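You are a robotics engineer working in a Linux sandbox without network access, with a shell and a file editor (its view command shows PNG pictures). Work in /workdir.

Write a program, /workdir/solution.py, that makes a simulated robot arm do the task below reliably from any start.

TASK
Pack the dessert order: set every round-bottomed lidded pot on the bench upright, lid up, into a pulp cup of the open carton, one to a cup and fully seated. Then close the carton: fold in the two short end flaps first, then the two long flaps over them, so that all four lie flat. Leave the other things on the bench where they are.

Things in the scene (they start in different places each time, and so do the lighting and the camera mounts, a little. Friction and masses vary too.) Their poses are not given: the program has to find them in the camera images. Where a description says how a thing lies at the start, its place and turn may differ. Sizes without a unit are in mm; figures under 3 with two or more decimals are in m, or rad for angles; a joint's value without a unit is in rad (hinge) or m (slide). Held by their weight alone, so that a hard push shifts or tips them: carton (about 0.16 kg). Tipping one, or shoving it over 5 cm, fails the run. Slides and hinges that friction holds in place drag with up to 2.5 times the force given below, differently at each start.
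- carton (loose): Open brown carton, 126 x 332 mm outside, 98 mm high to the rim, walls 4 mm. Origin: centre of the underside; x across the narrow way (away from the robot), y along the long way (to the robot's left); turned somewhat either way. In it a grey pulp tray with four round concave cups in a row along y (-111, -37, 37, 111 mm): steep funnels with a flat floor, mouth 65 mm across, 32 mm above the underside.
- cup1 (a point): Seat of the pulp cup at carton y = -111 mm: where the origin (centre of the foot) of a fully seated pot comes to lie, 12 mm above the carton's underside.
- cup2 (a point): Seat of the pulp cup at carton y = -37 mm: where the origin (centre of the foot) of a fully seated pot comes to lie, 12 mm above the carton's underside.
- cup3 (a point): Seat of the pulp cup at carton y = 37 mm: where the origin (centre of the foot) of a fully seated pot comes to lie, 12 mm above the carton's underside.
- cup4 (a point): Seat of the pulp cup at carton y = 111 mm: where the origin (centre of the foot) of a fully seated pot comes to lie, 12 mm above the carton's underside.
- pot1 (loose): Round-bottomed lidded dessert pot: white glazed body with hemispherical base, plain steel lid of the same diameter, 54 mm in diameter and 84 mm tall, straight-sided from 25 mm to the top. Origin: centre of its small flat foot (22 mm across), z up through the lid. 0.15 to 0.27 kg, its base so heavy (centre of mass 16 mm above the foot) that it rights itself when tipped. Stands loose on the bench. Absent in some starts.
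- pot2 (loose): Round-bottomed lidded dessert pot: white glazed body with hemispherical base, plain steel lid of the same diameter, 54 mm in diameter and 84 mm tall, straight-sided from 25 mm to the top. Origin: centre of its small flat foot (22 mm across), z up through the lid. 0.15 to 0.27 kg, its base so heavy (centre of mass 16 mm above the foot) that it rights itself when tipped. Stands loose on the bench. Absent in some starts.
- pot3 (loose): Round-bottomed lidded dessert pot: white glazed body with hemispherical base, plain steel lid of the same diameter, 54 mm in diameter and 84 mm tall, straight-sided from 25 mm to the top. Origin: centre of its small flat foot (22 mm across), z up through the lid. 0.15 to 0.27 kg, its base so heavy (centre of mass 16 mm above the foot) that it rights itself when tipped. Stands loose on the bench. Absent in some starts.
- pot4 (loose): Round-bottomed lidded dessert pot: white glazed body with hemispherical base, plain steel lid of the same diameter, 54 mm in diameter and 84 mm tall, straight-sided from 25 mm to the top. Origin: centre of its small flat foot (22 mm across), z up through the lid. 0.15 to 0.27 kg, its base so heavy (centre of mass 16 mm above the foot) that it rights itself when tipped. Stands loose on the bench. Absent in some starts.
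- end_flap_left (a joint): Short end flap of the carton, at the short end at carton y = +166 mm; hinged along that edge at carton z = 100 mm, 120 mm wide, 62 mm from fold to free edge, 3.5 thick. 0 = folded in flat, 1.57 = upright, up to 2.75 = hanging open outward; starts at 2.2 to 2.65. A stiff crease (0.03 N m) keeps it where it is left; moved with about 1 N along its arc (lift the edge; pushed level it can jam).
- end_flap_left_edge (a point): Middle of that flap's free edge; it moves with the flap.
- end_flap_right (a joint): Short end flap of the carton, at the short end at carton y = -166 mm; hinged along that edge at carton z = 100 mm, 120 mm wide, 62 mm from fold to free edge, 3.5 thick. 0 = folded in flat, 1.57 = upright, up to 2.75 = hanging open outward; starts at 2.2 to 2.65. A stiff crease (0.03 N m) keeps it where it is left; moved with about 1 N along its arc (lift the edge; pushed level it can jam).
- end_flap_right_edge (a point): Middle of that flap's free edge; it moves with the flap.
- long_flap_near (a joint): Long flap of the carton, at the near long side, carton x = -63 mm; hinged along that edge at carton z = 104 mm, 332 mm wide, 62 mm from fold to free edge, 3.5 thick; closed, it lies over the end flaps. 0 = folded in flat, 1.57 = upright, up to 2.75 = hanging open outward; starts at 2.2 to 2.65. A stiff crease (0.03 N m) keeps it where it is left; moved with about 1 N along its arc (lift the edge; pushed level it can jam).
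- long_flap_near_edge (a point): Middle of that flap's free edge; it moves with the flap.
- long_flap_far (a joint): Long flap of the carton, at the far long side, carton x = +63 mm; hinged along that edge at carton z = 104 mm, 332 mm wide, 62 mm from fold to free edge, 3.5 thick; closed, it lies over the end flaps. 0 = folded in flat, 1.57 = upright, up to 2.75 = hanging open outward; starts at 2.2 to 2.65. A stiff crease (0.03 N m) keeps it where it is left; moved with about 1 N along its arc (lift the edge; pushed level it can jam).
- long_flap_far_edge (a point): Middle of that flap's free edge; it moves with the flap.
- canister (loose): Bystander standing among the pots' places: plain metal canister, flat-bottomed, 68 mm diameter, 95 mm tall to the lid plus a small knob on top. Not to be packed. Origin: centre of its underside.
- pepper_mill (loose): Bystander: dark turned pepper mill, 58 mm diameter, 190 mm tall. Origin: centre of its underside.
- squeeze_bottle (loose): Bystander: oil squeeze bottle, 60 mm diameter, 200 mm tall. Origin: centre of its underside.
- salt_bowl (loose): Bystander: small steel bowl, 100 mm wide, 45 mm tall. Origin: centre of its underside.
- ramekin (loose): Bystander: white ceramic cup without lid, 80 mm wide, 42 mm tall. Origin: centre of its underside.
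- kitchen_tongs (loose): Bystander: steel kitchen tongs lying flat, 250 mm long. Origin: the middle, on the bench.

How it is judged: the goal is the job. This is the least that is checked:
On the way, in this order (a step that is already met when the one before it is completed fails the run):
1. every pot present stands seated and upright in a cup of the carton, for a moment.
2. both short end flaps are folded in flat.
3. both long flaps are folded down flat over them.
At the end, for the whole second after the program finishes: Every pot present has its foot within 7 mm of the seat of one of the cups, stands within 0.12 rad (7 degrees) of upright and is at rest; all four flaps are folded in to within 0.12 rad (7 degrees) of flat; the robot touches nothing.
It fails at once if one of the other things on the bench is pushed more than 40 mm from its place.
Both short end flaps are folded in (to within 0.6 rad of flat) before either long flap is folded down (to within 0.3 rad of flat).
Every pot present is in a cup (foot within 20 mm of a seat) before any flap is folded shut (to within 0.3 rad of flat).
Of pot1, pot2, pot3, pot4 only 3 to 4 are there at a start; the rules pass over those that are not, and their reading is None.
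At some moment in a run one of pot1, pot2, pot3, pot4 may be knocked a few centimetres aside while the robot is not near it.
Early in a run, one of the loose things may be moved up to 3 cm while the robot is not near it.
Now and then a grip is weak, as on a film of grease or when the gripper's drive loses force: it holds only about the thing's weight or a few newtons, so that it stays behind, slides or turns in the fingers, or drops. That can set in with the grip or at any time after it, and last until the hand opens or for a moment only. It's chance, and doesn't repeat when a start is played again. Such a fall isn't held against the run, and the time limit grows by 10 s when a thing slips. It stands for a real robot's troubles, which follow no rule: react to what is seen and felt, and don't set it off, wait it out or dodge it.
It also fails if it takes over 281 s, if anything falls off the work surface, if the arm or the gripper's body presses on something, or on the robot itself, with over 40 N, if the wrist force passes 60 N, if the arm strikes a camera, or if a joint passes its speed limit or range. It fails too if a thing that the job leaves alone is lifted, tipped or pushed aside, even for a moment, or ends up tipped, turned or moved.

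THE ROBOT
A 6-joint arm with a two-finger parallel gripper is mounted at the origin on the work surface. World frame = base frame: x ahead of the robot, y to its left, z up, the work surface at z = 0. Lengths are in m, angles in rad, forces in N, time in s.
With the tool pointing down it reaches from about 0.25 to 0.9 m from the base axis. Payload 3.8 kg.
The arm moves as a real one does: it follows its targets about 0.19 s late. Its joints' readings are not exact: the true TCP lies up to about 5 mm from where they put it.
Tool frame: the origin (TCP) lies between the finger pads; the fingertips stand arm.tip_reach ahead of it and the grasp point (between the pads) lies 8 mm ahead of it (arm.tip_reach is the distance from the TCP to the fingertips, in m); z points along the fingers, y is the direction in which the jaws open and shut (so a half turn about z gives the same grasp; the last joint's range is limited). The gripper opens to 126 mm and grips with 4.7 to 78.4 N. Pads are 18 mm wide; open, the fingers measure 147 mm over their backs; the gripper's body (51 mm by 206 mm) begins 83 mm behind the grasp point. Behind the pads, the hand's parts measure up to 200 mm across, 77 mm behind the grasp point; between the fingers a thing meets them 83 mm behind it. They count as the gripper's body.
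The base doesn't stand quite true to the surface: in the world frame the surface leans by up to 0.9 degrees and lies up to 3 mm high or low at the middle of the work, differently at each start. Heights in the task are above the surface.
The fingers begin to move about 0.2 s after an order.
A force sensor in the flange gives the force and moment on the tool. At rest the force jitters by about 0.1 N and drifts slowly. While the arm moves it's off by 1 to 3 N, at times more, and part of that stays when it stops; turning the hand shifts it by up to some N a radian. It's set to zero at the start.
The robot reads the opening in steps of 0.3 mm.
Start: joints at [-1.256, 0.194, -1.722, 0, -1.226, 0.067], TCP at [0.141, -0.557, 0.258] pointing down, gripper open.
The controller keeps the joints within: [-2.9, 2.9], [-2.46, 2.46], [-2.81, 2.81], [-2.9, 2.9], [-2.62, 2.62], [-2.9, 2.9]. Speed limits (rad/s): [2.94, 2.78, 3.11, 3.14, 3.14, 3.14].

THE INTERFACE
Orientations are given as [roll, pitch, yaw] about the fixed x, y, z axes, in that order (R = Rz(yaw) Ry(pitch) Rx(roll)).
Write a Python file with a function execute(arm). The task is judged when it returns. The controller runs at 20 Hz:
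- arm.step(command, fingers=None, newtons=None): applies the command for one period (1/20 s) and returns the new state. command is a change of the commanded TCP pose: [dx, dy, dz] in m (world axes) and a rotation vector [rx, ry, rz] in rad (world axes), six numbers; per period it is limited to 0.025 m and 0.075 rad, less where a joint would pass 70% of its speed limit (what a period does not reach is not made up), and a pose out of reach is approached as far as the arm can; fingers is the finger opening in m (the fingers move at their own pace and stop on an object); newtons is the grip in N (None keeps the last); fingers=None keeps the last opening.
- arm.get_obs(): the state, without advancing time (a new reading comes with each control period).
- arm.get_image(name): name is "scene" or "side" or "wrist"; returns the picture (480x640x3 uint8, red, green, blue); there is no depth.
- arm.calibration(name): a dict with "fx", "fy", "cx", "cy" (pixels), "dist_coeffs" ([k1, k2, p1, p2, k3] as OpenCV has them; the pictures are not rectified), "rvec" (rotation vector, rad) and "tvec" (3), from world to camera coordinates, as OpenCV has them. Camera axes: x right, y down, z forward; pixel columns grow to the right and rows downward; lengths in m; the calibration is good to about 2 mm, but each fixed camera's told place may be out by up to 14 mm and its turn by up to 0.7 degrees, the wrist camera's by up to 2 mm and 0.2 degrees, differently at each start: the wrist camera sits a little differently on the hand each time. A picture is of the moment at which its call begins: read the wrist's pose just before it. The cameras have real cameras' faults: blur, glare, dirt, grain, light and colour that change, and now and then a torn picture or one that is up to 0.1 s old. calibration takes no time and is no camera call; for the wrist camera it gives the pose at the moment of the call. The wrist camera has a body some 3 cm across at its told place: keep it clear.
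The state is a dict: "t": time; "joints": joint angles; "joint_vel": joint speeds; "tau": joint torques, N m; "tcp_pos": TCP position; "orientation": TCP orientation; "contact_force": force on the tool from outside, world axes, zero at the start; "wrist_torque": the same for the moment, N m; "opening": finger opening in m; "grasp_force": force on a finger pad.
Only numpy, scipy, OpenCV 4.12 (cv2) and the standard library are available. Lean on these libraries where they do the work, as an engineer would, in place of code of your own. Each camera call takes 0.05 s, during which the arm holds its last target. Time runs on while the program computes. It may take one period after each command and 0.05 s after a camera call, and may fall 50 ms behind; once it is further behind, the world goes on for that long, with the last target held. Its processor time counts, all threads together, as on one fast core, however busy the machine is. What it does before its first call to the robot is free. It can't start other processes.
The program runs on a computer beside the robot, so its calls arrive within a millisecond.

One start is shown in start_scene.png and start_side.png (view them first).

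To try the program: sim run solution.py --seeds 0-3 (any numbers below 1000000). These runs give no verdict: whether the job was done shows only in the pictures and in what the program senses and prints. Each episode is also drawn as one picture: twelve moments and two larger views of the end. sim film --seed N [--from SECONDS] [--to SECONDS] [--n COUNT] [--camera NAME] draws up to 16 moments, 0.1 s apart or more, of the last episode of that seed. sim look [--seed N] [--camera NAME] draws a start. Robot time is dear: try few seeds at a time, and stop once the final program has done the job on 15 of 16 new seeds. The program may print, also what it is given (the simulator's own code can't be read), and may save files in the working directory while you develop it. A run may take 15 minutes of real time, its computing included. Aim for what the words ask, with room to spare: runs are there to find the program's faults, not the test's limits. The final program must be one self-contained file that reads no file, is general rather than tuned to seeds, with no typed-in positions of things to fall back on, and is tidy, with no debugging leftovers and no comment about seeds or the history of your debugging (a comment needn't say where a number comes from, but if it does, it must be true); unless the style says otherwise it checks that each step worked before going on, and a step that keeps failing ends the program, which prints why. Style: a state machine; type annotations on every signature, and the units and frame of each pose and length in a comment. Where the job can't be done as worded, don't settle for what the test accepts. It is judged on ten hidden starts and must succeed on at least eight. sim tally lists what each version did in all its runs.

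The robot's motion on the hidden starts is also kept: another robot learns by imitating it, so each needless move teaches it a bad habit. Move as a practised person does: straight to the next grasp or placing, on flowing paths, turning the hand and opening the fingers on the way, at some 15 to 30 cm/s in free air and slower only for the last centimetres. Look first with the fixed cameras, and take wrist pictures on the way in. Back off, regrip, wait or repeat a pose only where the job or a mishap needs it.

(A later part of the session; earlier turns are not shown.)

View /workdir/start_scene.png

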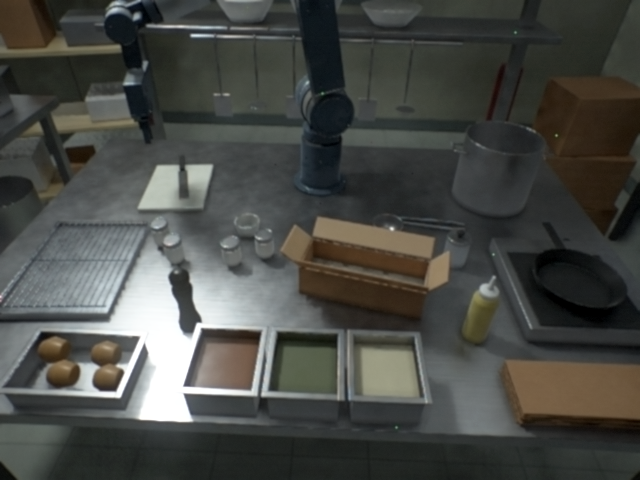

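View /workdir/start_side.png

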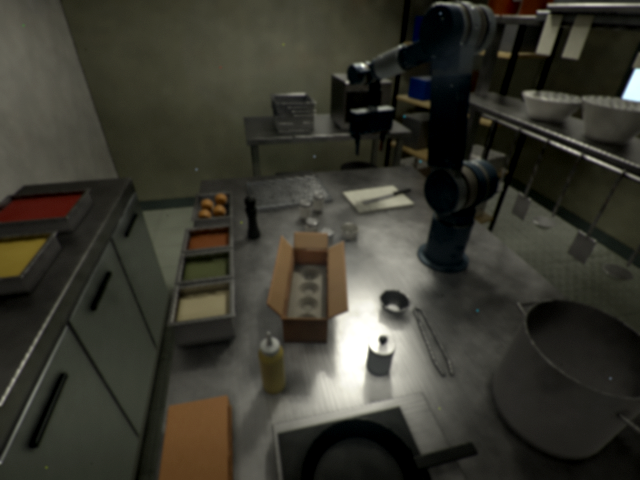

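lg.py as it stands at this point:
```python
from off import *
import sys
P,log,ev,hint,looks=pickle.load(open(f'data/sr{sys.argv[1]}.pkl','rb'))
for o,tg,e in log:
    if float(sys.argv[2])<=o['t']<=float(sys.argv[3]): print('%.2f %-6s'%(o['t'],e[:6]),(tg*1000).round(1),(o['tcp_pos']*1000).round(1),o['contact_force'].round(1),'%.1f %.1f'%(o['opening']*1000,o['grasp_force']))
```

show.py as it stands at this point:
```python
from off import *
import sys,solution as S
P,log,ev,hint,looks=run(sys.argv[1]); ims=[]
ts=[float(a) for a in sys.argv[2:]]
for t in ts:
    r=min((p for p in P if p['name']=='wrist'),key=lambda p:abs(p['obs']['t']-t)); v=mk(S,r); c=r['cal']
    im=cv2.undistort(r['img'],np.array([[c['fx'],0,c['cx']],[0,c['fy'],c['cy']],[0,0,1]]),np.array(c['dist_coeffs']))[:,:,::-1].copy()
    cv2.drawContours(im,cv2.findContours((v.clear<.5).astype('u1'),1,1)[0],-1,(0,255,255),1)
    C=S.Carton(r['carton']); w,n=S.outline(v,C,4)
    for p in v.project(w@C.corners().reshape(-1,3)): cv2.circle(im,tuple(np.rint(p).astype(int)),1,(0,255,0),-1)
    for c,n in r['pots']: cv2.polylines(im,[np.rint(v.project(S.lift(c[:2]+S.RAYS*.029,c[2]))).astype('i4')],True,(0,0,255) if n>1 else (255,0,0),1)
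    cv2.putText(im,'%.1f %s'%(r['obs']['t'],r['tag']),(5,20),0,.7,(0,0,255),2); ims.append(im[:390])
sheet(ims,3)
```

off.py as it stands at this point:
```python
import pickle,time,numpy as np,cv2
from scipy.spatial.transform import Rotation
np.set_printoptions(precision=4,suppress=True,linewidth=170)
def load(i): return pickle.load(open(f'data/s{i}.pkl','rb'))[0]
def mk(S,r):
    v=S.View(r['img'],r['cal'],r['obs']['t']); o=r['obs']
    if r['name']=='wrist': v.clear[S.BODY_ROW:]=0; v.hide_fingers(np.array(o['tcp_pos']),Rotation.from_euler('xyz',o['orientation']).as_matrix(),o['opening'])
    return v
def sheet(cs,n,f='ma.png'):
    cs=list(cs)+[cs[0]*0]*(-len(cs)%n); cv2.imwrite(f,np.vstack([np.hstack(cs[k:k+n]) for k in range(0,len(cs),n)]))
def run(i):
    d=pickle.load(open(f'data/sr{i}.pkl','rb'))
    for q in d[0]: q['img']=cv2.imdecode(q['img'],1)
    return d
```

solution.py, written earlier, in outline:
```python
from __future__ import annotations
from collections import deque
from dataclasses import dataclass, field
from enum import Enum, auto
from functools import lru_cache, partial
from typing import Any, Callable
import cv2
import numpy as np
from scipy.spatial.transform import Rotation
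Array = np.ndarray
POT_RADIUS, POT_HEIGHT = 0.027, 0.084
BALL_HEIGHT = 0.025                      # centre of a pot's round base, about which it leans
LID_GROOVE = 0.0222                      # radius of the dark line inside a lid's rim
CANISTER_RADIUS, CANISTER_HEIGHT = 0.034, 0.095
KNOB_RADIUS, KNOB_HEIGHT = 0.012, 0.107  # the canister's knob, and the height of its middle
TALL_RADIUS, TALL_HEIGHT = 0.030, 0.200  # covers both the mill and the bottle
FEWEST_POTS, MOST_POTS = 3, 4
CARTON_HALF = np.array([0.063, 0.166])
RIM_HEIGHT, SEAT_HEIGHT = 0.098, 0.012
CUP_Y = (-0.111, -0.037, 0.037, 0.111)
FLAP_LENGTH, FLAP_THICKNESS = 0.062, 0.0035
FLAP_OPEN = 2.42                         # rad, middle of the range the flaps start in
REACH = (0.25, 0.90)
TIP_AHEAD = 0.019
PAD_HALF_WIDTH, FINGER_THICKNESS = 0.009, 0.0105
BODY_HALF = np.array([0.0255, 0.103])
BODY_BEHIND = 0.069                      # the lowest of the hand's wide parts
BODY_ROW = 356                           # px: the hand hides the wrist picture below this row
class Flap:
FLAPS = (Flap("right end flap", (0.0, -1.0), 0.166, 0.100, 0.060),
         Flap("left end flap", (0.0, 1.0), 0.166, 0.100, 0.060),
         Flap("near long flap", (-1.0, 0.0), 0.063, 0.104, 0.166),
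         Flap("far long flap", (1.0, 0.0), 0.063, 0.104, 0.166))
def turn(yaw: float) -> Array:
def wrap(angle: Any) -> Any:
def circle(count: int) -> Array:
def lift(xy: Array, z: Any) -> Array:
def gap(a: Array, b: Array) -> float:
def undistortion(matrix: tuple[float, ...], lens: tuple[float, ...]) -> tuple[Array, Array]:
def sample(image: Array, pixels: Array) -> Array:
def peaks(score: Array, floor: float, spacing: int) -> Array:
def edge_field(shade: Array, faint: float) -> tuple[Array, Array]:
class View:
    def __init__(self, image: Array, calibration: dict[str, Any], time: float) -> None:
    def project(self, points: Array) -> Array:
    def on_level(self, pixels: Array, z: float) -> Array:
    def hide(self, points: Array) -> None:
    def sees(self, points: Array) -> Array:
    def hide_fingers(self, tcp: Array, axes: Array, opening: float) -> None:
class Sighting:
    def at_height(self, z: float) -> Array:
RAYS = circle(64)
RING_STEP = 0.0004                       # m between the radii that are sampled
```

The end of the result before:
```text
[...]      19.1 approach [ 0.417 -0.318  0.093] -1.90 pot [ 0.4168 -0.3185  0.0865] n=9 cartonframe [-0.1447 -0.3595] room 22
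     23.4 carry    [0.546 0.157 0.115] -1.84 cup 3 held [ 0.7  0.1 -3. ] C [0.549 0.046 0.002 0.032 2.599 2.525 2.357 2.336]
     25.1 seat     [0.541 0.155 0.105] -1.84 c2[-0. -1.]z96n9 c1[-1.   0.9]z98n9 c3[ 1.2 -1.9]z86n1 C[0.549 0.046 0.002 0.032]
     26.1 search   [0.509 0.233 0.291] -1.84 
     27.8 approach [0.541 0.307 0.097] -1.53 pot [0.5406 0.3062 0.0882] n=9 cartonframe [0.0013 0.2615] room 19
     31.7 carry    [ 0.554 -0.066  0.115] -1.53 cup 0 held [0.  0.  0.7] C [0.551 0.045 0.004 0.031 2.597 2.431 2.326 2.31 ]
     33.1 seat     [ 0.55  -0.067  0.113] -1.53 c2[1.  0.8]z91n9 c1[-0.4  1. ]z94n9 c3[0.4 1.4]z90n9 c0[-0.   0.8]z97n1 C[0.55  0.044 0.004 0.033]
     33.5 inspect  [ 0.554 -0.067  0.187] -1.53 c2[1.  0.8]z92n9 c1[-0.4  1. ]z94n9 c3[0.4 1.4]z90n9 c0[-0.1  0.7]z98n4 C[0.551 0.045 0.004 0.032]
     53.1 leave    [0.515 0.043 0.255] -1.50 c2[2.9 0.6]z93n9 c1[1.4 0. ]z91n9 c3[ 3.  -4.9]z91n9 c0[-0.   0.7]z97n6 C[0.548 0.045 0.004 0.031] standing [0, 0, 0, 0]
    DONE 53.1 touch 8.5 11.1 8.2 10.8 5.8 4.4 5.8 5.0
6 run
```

```bash
cd /workdir; python3 lg.py 9 29.0 29.5;echo; python3 lg.py 9 31.4 31.9; echo; python3 lg.py 10 4.2 4.7; python3 show.py 10 17.0 20.0 20.4 20.6 26.0 26.4 28.7 29.2 29.6 30.0 30.2 30.6; mv ma.png mb.png;  python3 show.py 8 3.0 5.0 13.9 14.3 19.8 20.4 21 25 34.2 42.8 43.4 44
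```

View /workdir/mb.png

View /workdir/ma.png

```text
29.02 grasp  [381.1 408.1  83.7] [380.9 408.3  84.6] [-1.4 -1.7 -0. ] 62.2 0.0
29.12 grasp  [381.1 408.1  83.7] [381.1 408.6  84.7] [-1.  -2.   0.6] 53.6 18.0
29.17 carry  [381.1 408.1  85.8] [381.1 408.6  84.7] [-0.7 -1.9  1.1] 53.6 18.0
29.22 carry  [381.1 408.1  93.7] [381.1 408.5  84.6] [-0.7 -1.8  0.5] 53.6 18.0
29.32 carry  [381.1 408.1 106.3] [381.  408.5  84.6] [ 0.3 -1.1 -1.8] 53.6 18.0
29.37 carry  [381.1 408.1 116.8] [379.8 407.   85.5] [-0.8 -1.2 -3.2] 53.6 18.0
29.42 carry  [381.1 408.1 133.3] [377.9 404.6  88.9] [-0.4 -0.8 -4.1] 53.6 18.0

31.42 grasp  [374.6 404.   83.2] [374.6 404.1  84.1] [-2.  -2.1  0.1] 62.2 0.0
31.52 grasp  [374.6 404.   83.2] [374.8 404.3  84.1] [-1.5 -1.8  1.5] 53.6 18.0
31.57 carry  [374.6 404.   85.3] [374.8 404.3  84.1] [-2.1 -2.2  1.5] 53.6 18.0
31.62 carry  [374.6 404.   93.2] [374.8 404.3  84.1] [-1.9 -1.6  1.6] 53.6 18.0
31.72 carry  [374.6 404.  105.8] [374.7 404.2  84.1] [-0.5 -1.1 -1. ] 53.6 18.0
31.77 carry  [374.6 404.  116.3] [373.5 402.7  85. ] [-1.6 -0.6 -2.8] 53.6 18.0
31.82 carry  [374.6 404.  132.8] [371.6 400.3  88.4] [-2.4 -1.1 -4.3] 53.6 18.0

4.26 grasp  [ 518.5 -283.4   80.6] [ 519.4 -283.1   82.4] [1.  1.6 1.2] 53.9 17.9
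4.31 carry  [ 518.5 -283.4   82.7] [ 519.4 -283.1   82.4] [0.9 1.8 1.7] 53.9 17.9
4.36 carry  [ 518.5 -283.4   90.6] [ 519.4 -283.1   82.4] [0.8 1.8 1.9] 53.9 17.9
4.46 carry  [ 518.5 -283.4  103.2] [ 519.4 -283.1   82.4] [1.4 1.4 1.4] 53.9 17.9
4.51 carry  [ 518.5 -283.4  113.7] [ 518.  -282.5   83. ] [ 1.1  0.9 -4.1] 53.9 17.9
4.56 carry  [ 518.5 -283.4  130.2] [ 515.  -281.4   86.2] [ 0.8  1.1 -4.3] 53.9 17.9
4.66 carry  [ 518.5 -283.4  146.7] [ 513.4 -281.2  102.9] [-0.3  1.2 -1.4] 53.6 18.0
```

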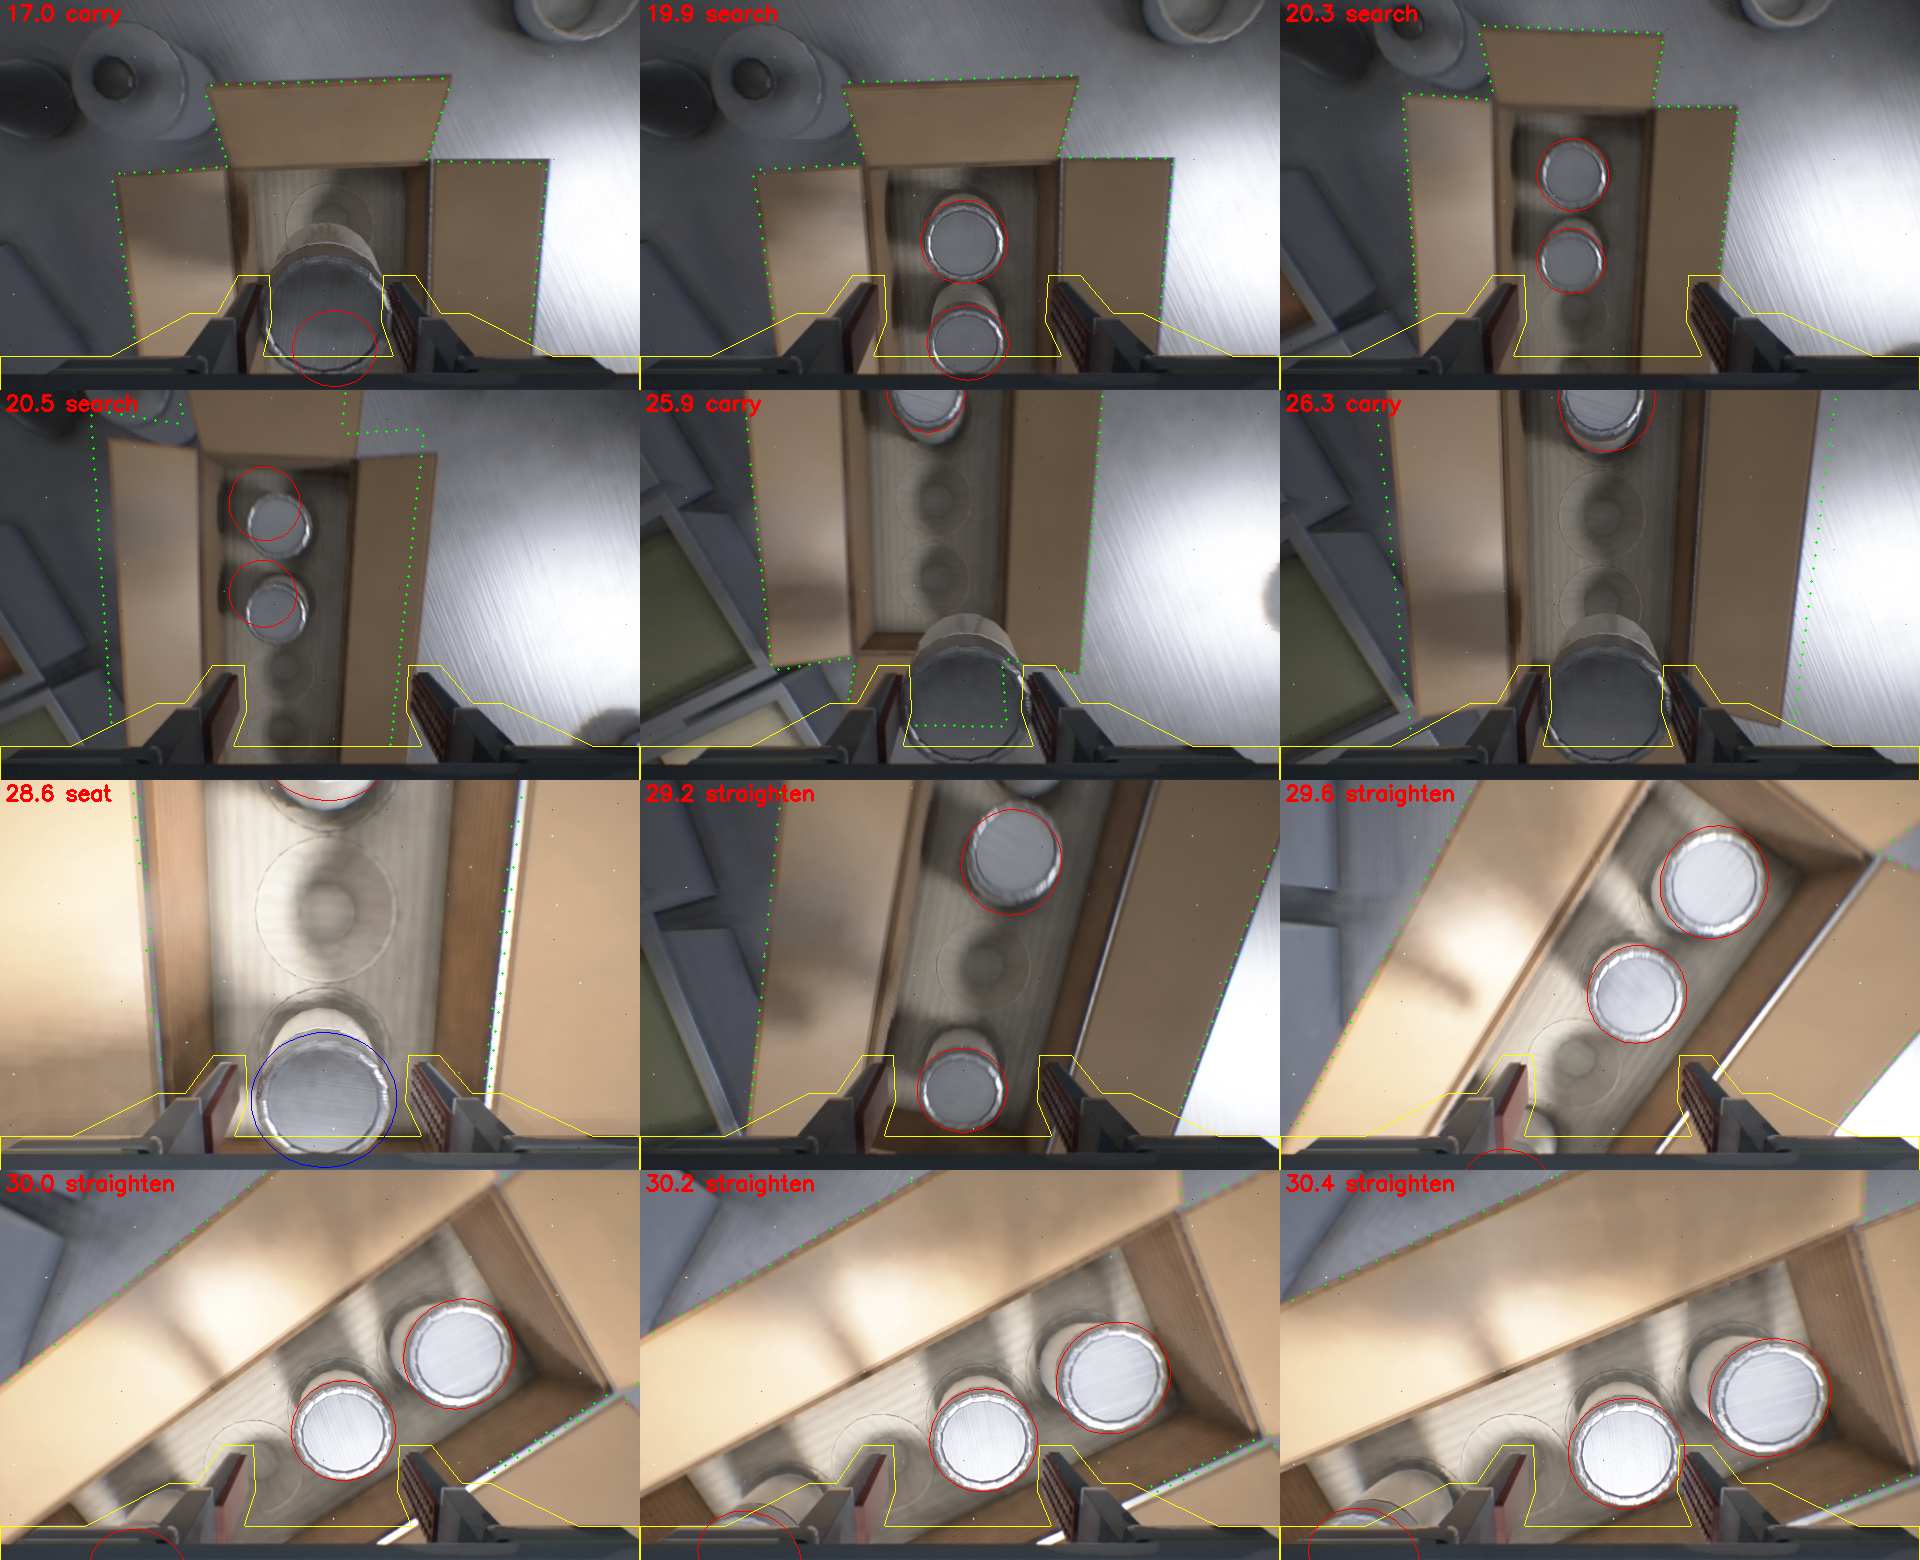

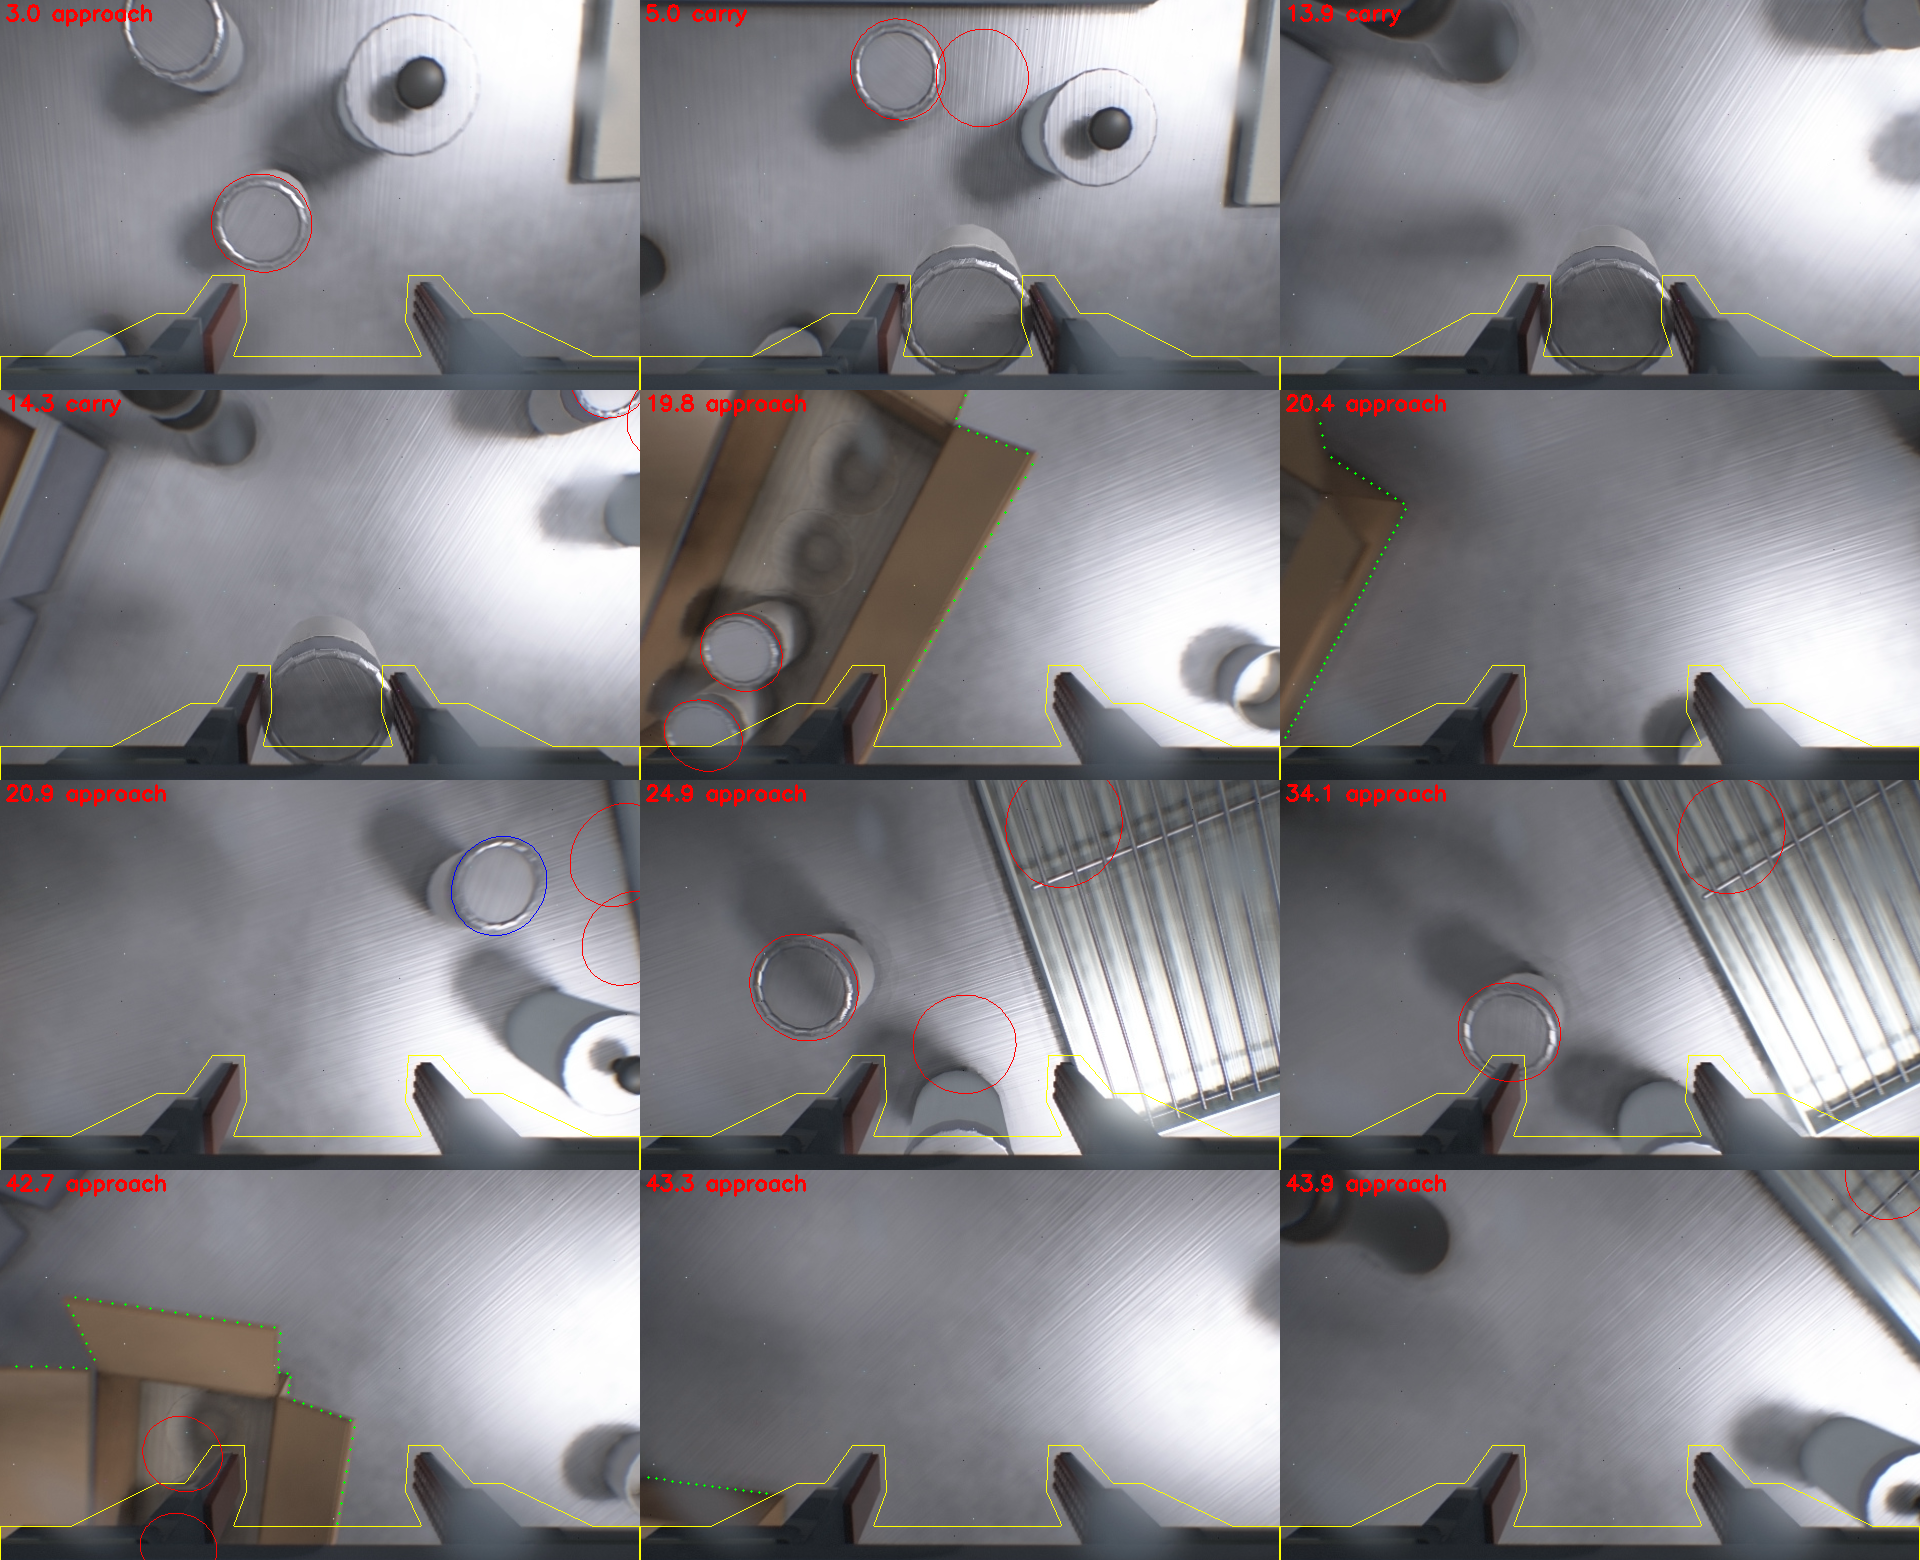

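```bash
cd /workdir; python3 show.py 7 2.2 3.0 3.6 4.4 8.6 8.8 9.0 9.2 9.6 10 13.0 13.4; mv ma.png mb.png; cat > t10.py <<'E'
from off import *
import solution as S
rows=[]
for a in '4 7 8 9 10 11 12'.split():
  for r in [p for p in run(a)[0][2:] if p['name']=='wrist' and p['tag'] not in('grasp','seat','leave','fold')][::2]:
    v=mk(S,r)
    for h in S.Carton(r['carton']).corners()[:4]: v.hide(h)
    if r['holding']: t=r['obs']['tcp_pos']; v.hide(S.column(t,.031,t[2]-.081,t[2]+.003))
    for s in S.find_tops(v)[0]:
        if s.odds<-1: continue
        sh=S.shade_across(v,s); p=s.at_height(.086); A=np.array([[.0011,0,p[0]-.044],[0,.0011,p[1]-.044],[0,0,.086],[0,0,1]])
        c=cv2.cvtColor(cv2.warpPerspective(np.exp(v.shade)-20,v.matrix@A,(80,80),flags=17).clip(0,255).astype('u1'),8)
        m=sh[:,3:18].reshape(len(sh),5,3).mean(2); rough=np.abs(np.diff(m,axis=1)).mean()
        rip=np.abs(np.diff(sh,axis=1)); ratio=rip[:,20:28].mean()/(rip[:,4:18].mean()+.002)
        cv2.putText(c,'%s %.0f'%(a,s.odds),(0,10),0,.4,(0,0,255));cv2.putText(c,'%d %.1f'%(rough*1000,ratio),(0,78),0,.4,(0,0,255)); rows.append((rough,ratio,s.odds,c))
print(len(rows))
sheet([r[3] for r in sorted(rows,key=lambda r:-r[0])[:69]]+[r[3] for r in sorted(rows,key=lambda r:r[1])[:69]]+[r[3] for r in sorted(rows,key=lambda r:r[2])[:92]],23)
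E
python3 t10.py
```

View /workdir/mb.png

View /workdir/ma.png

```text
506
```

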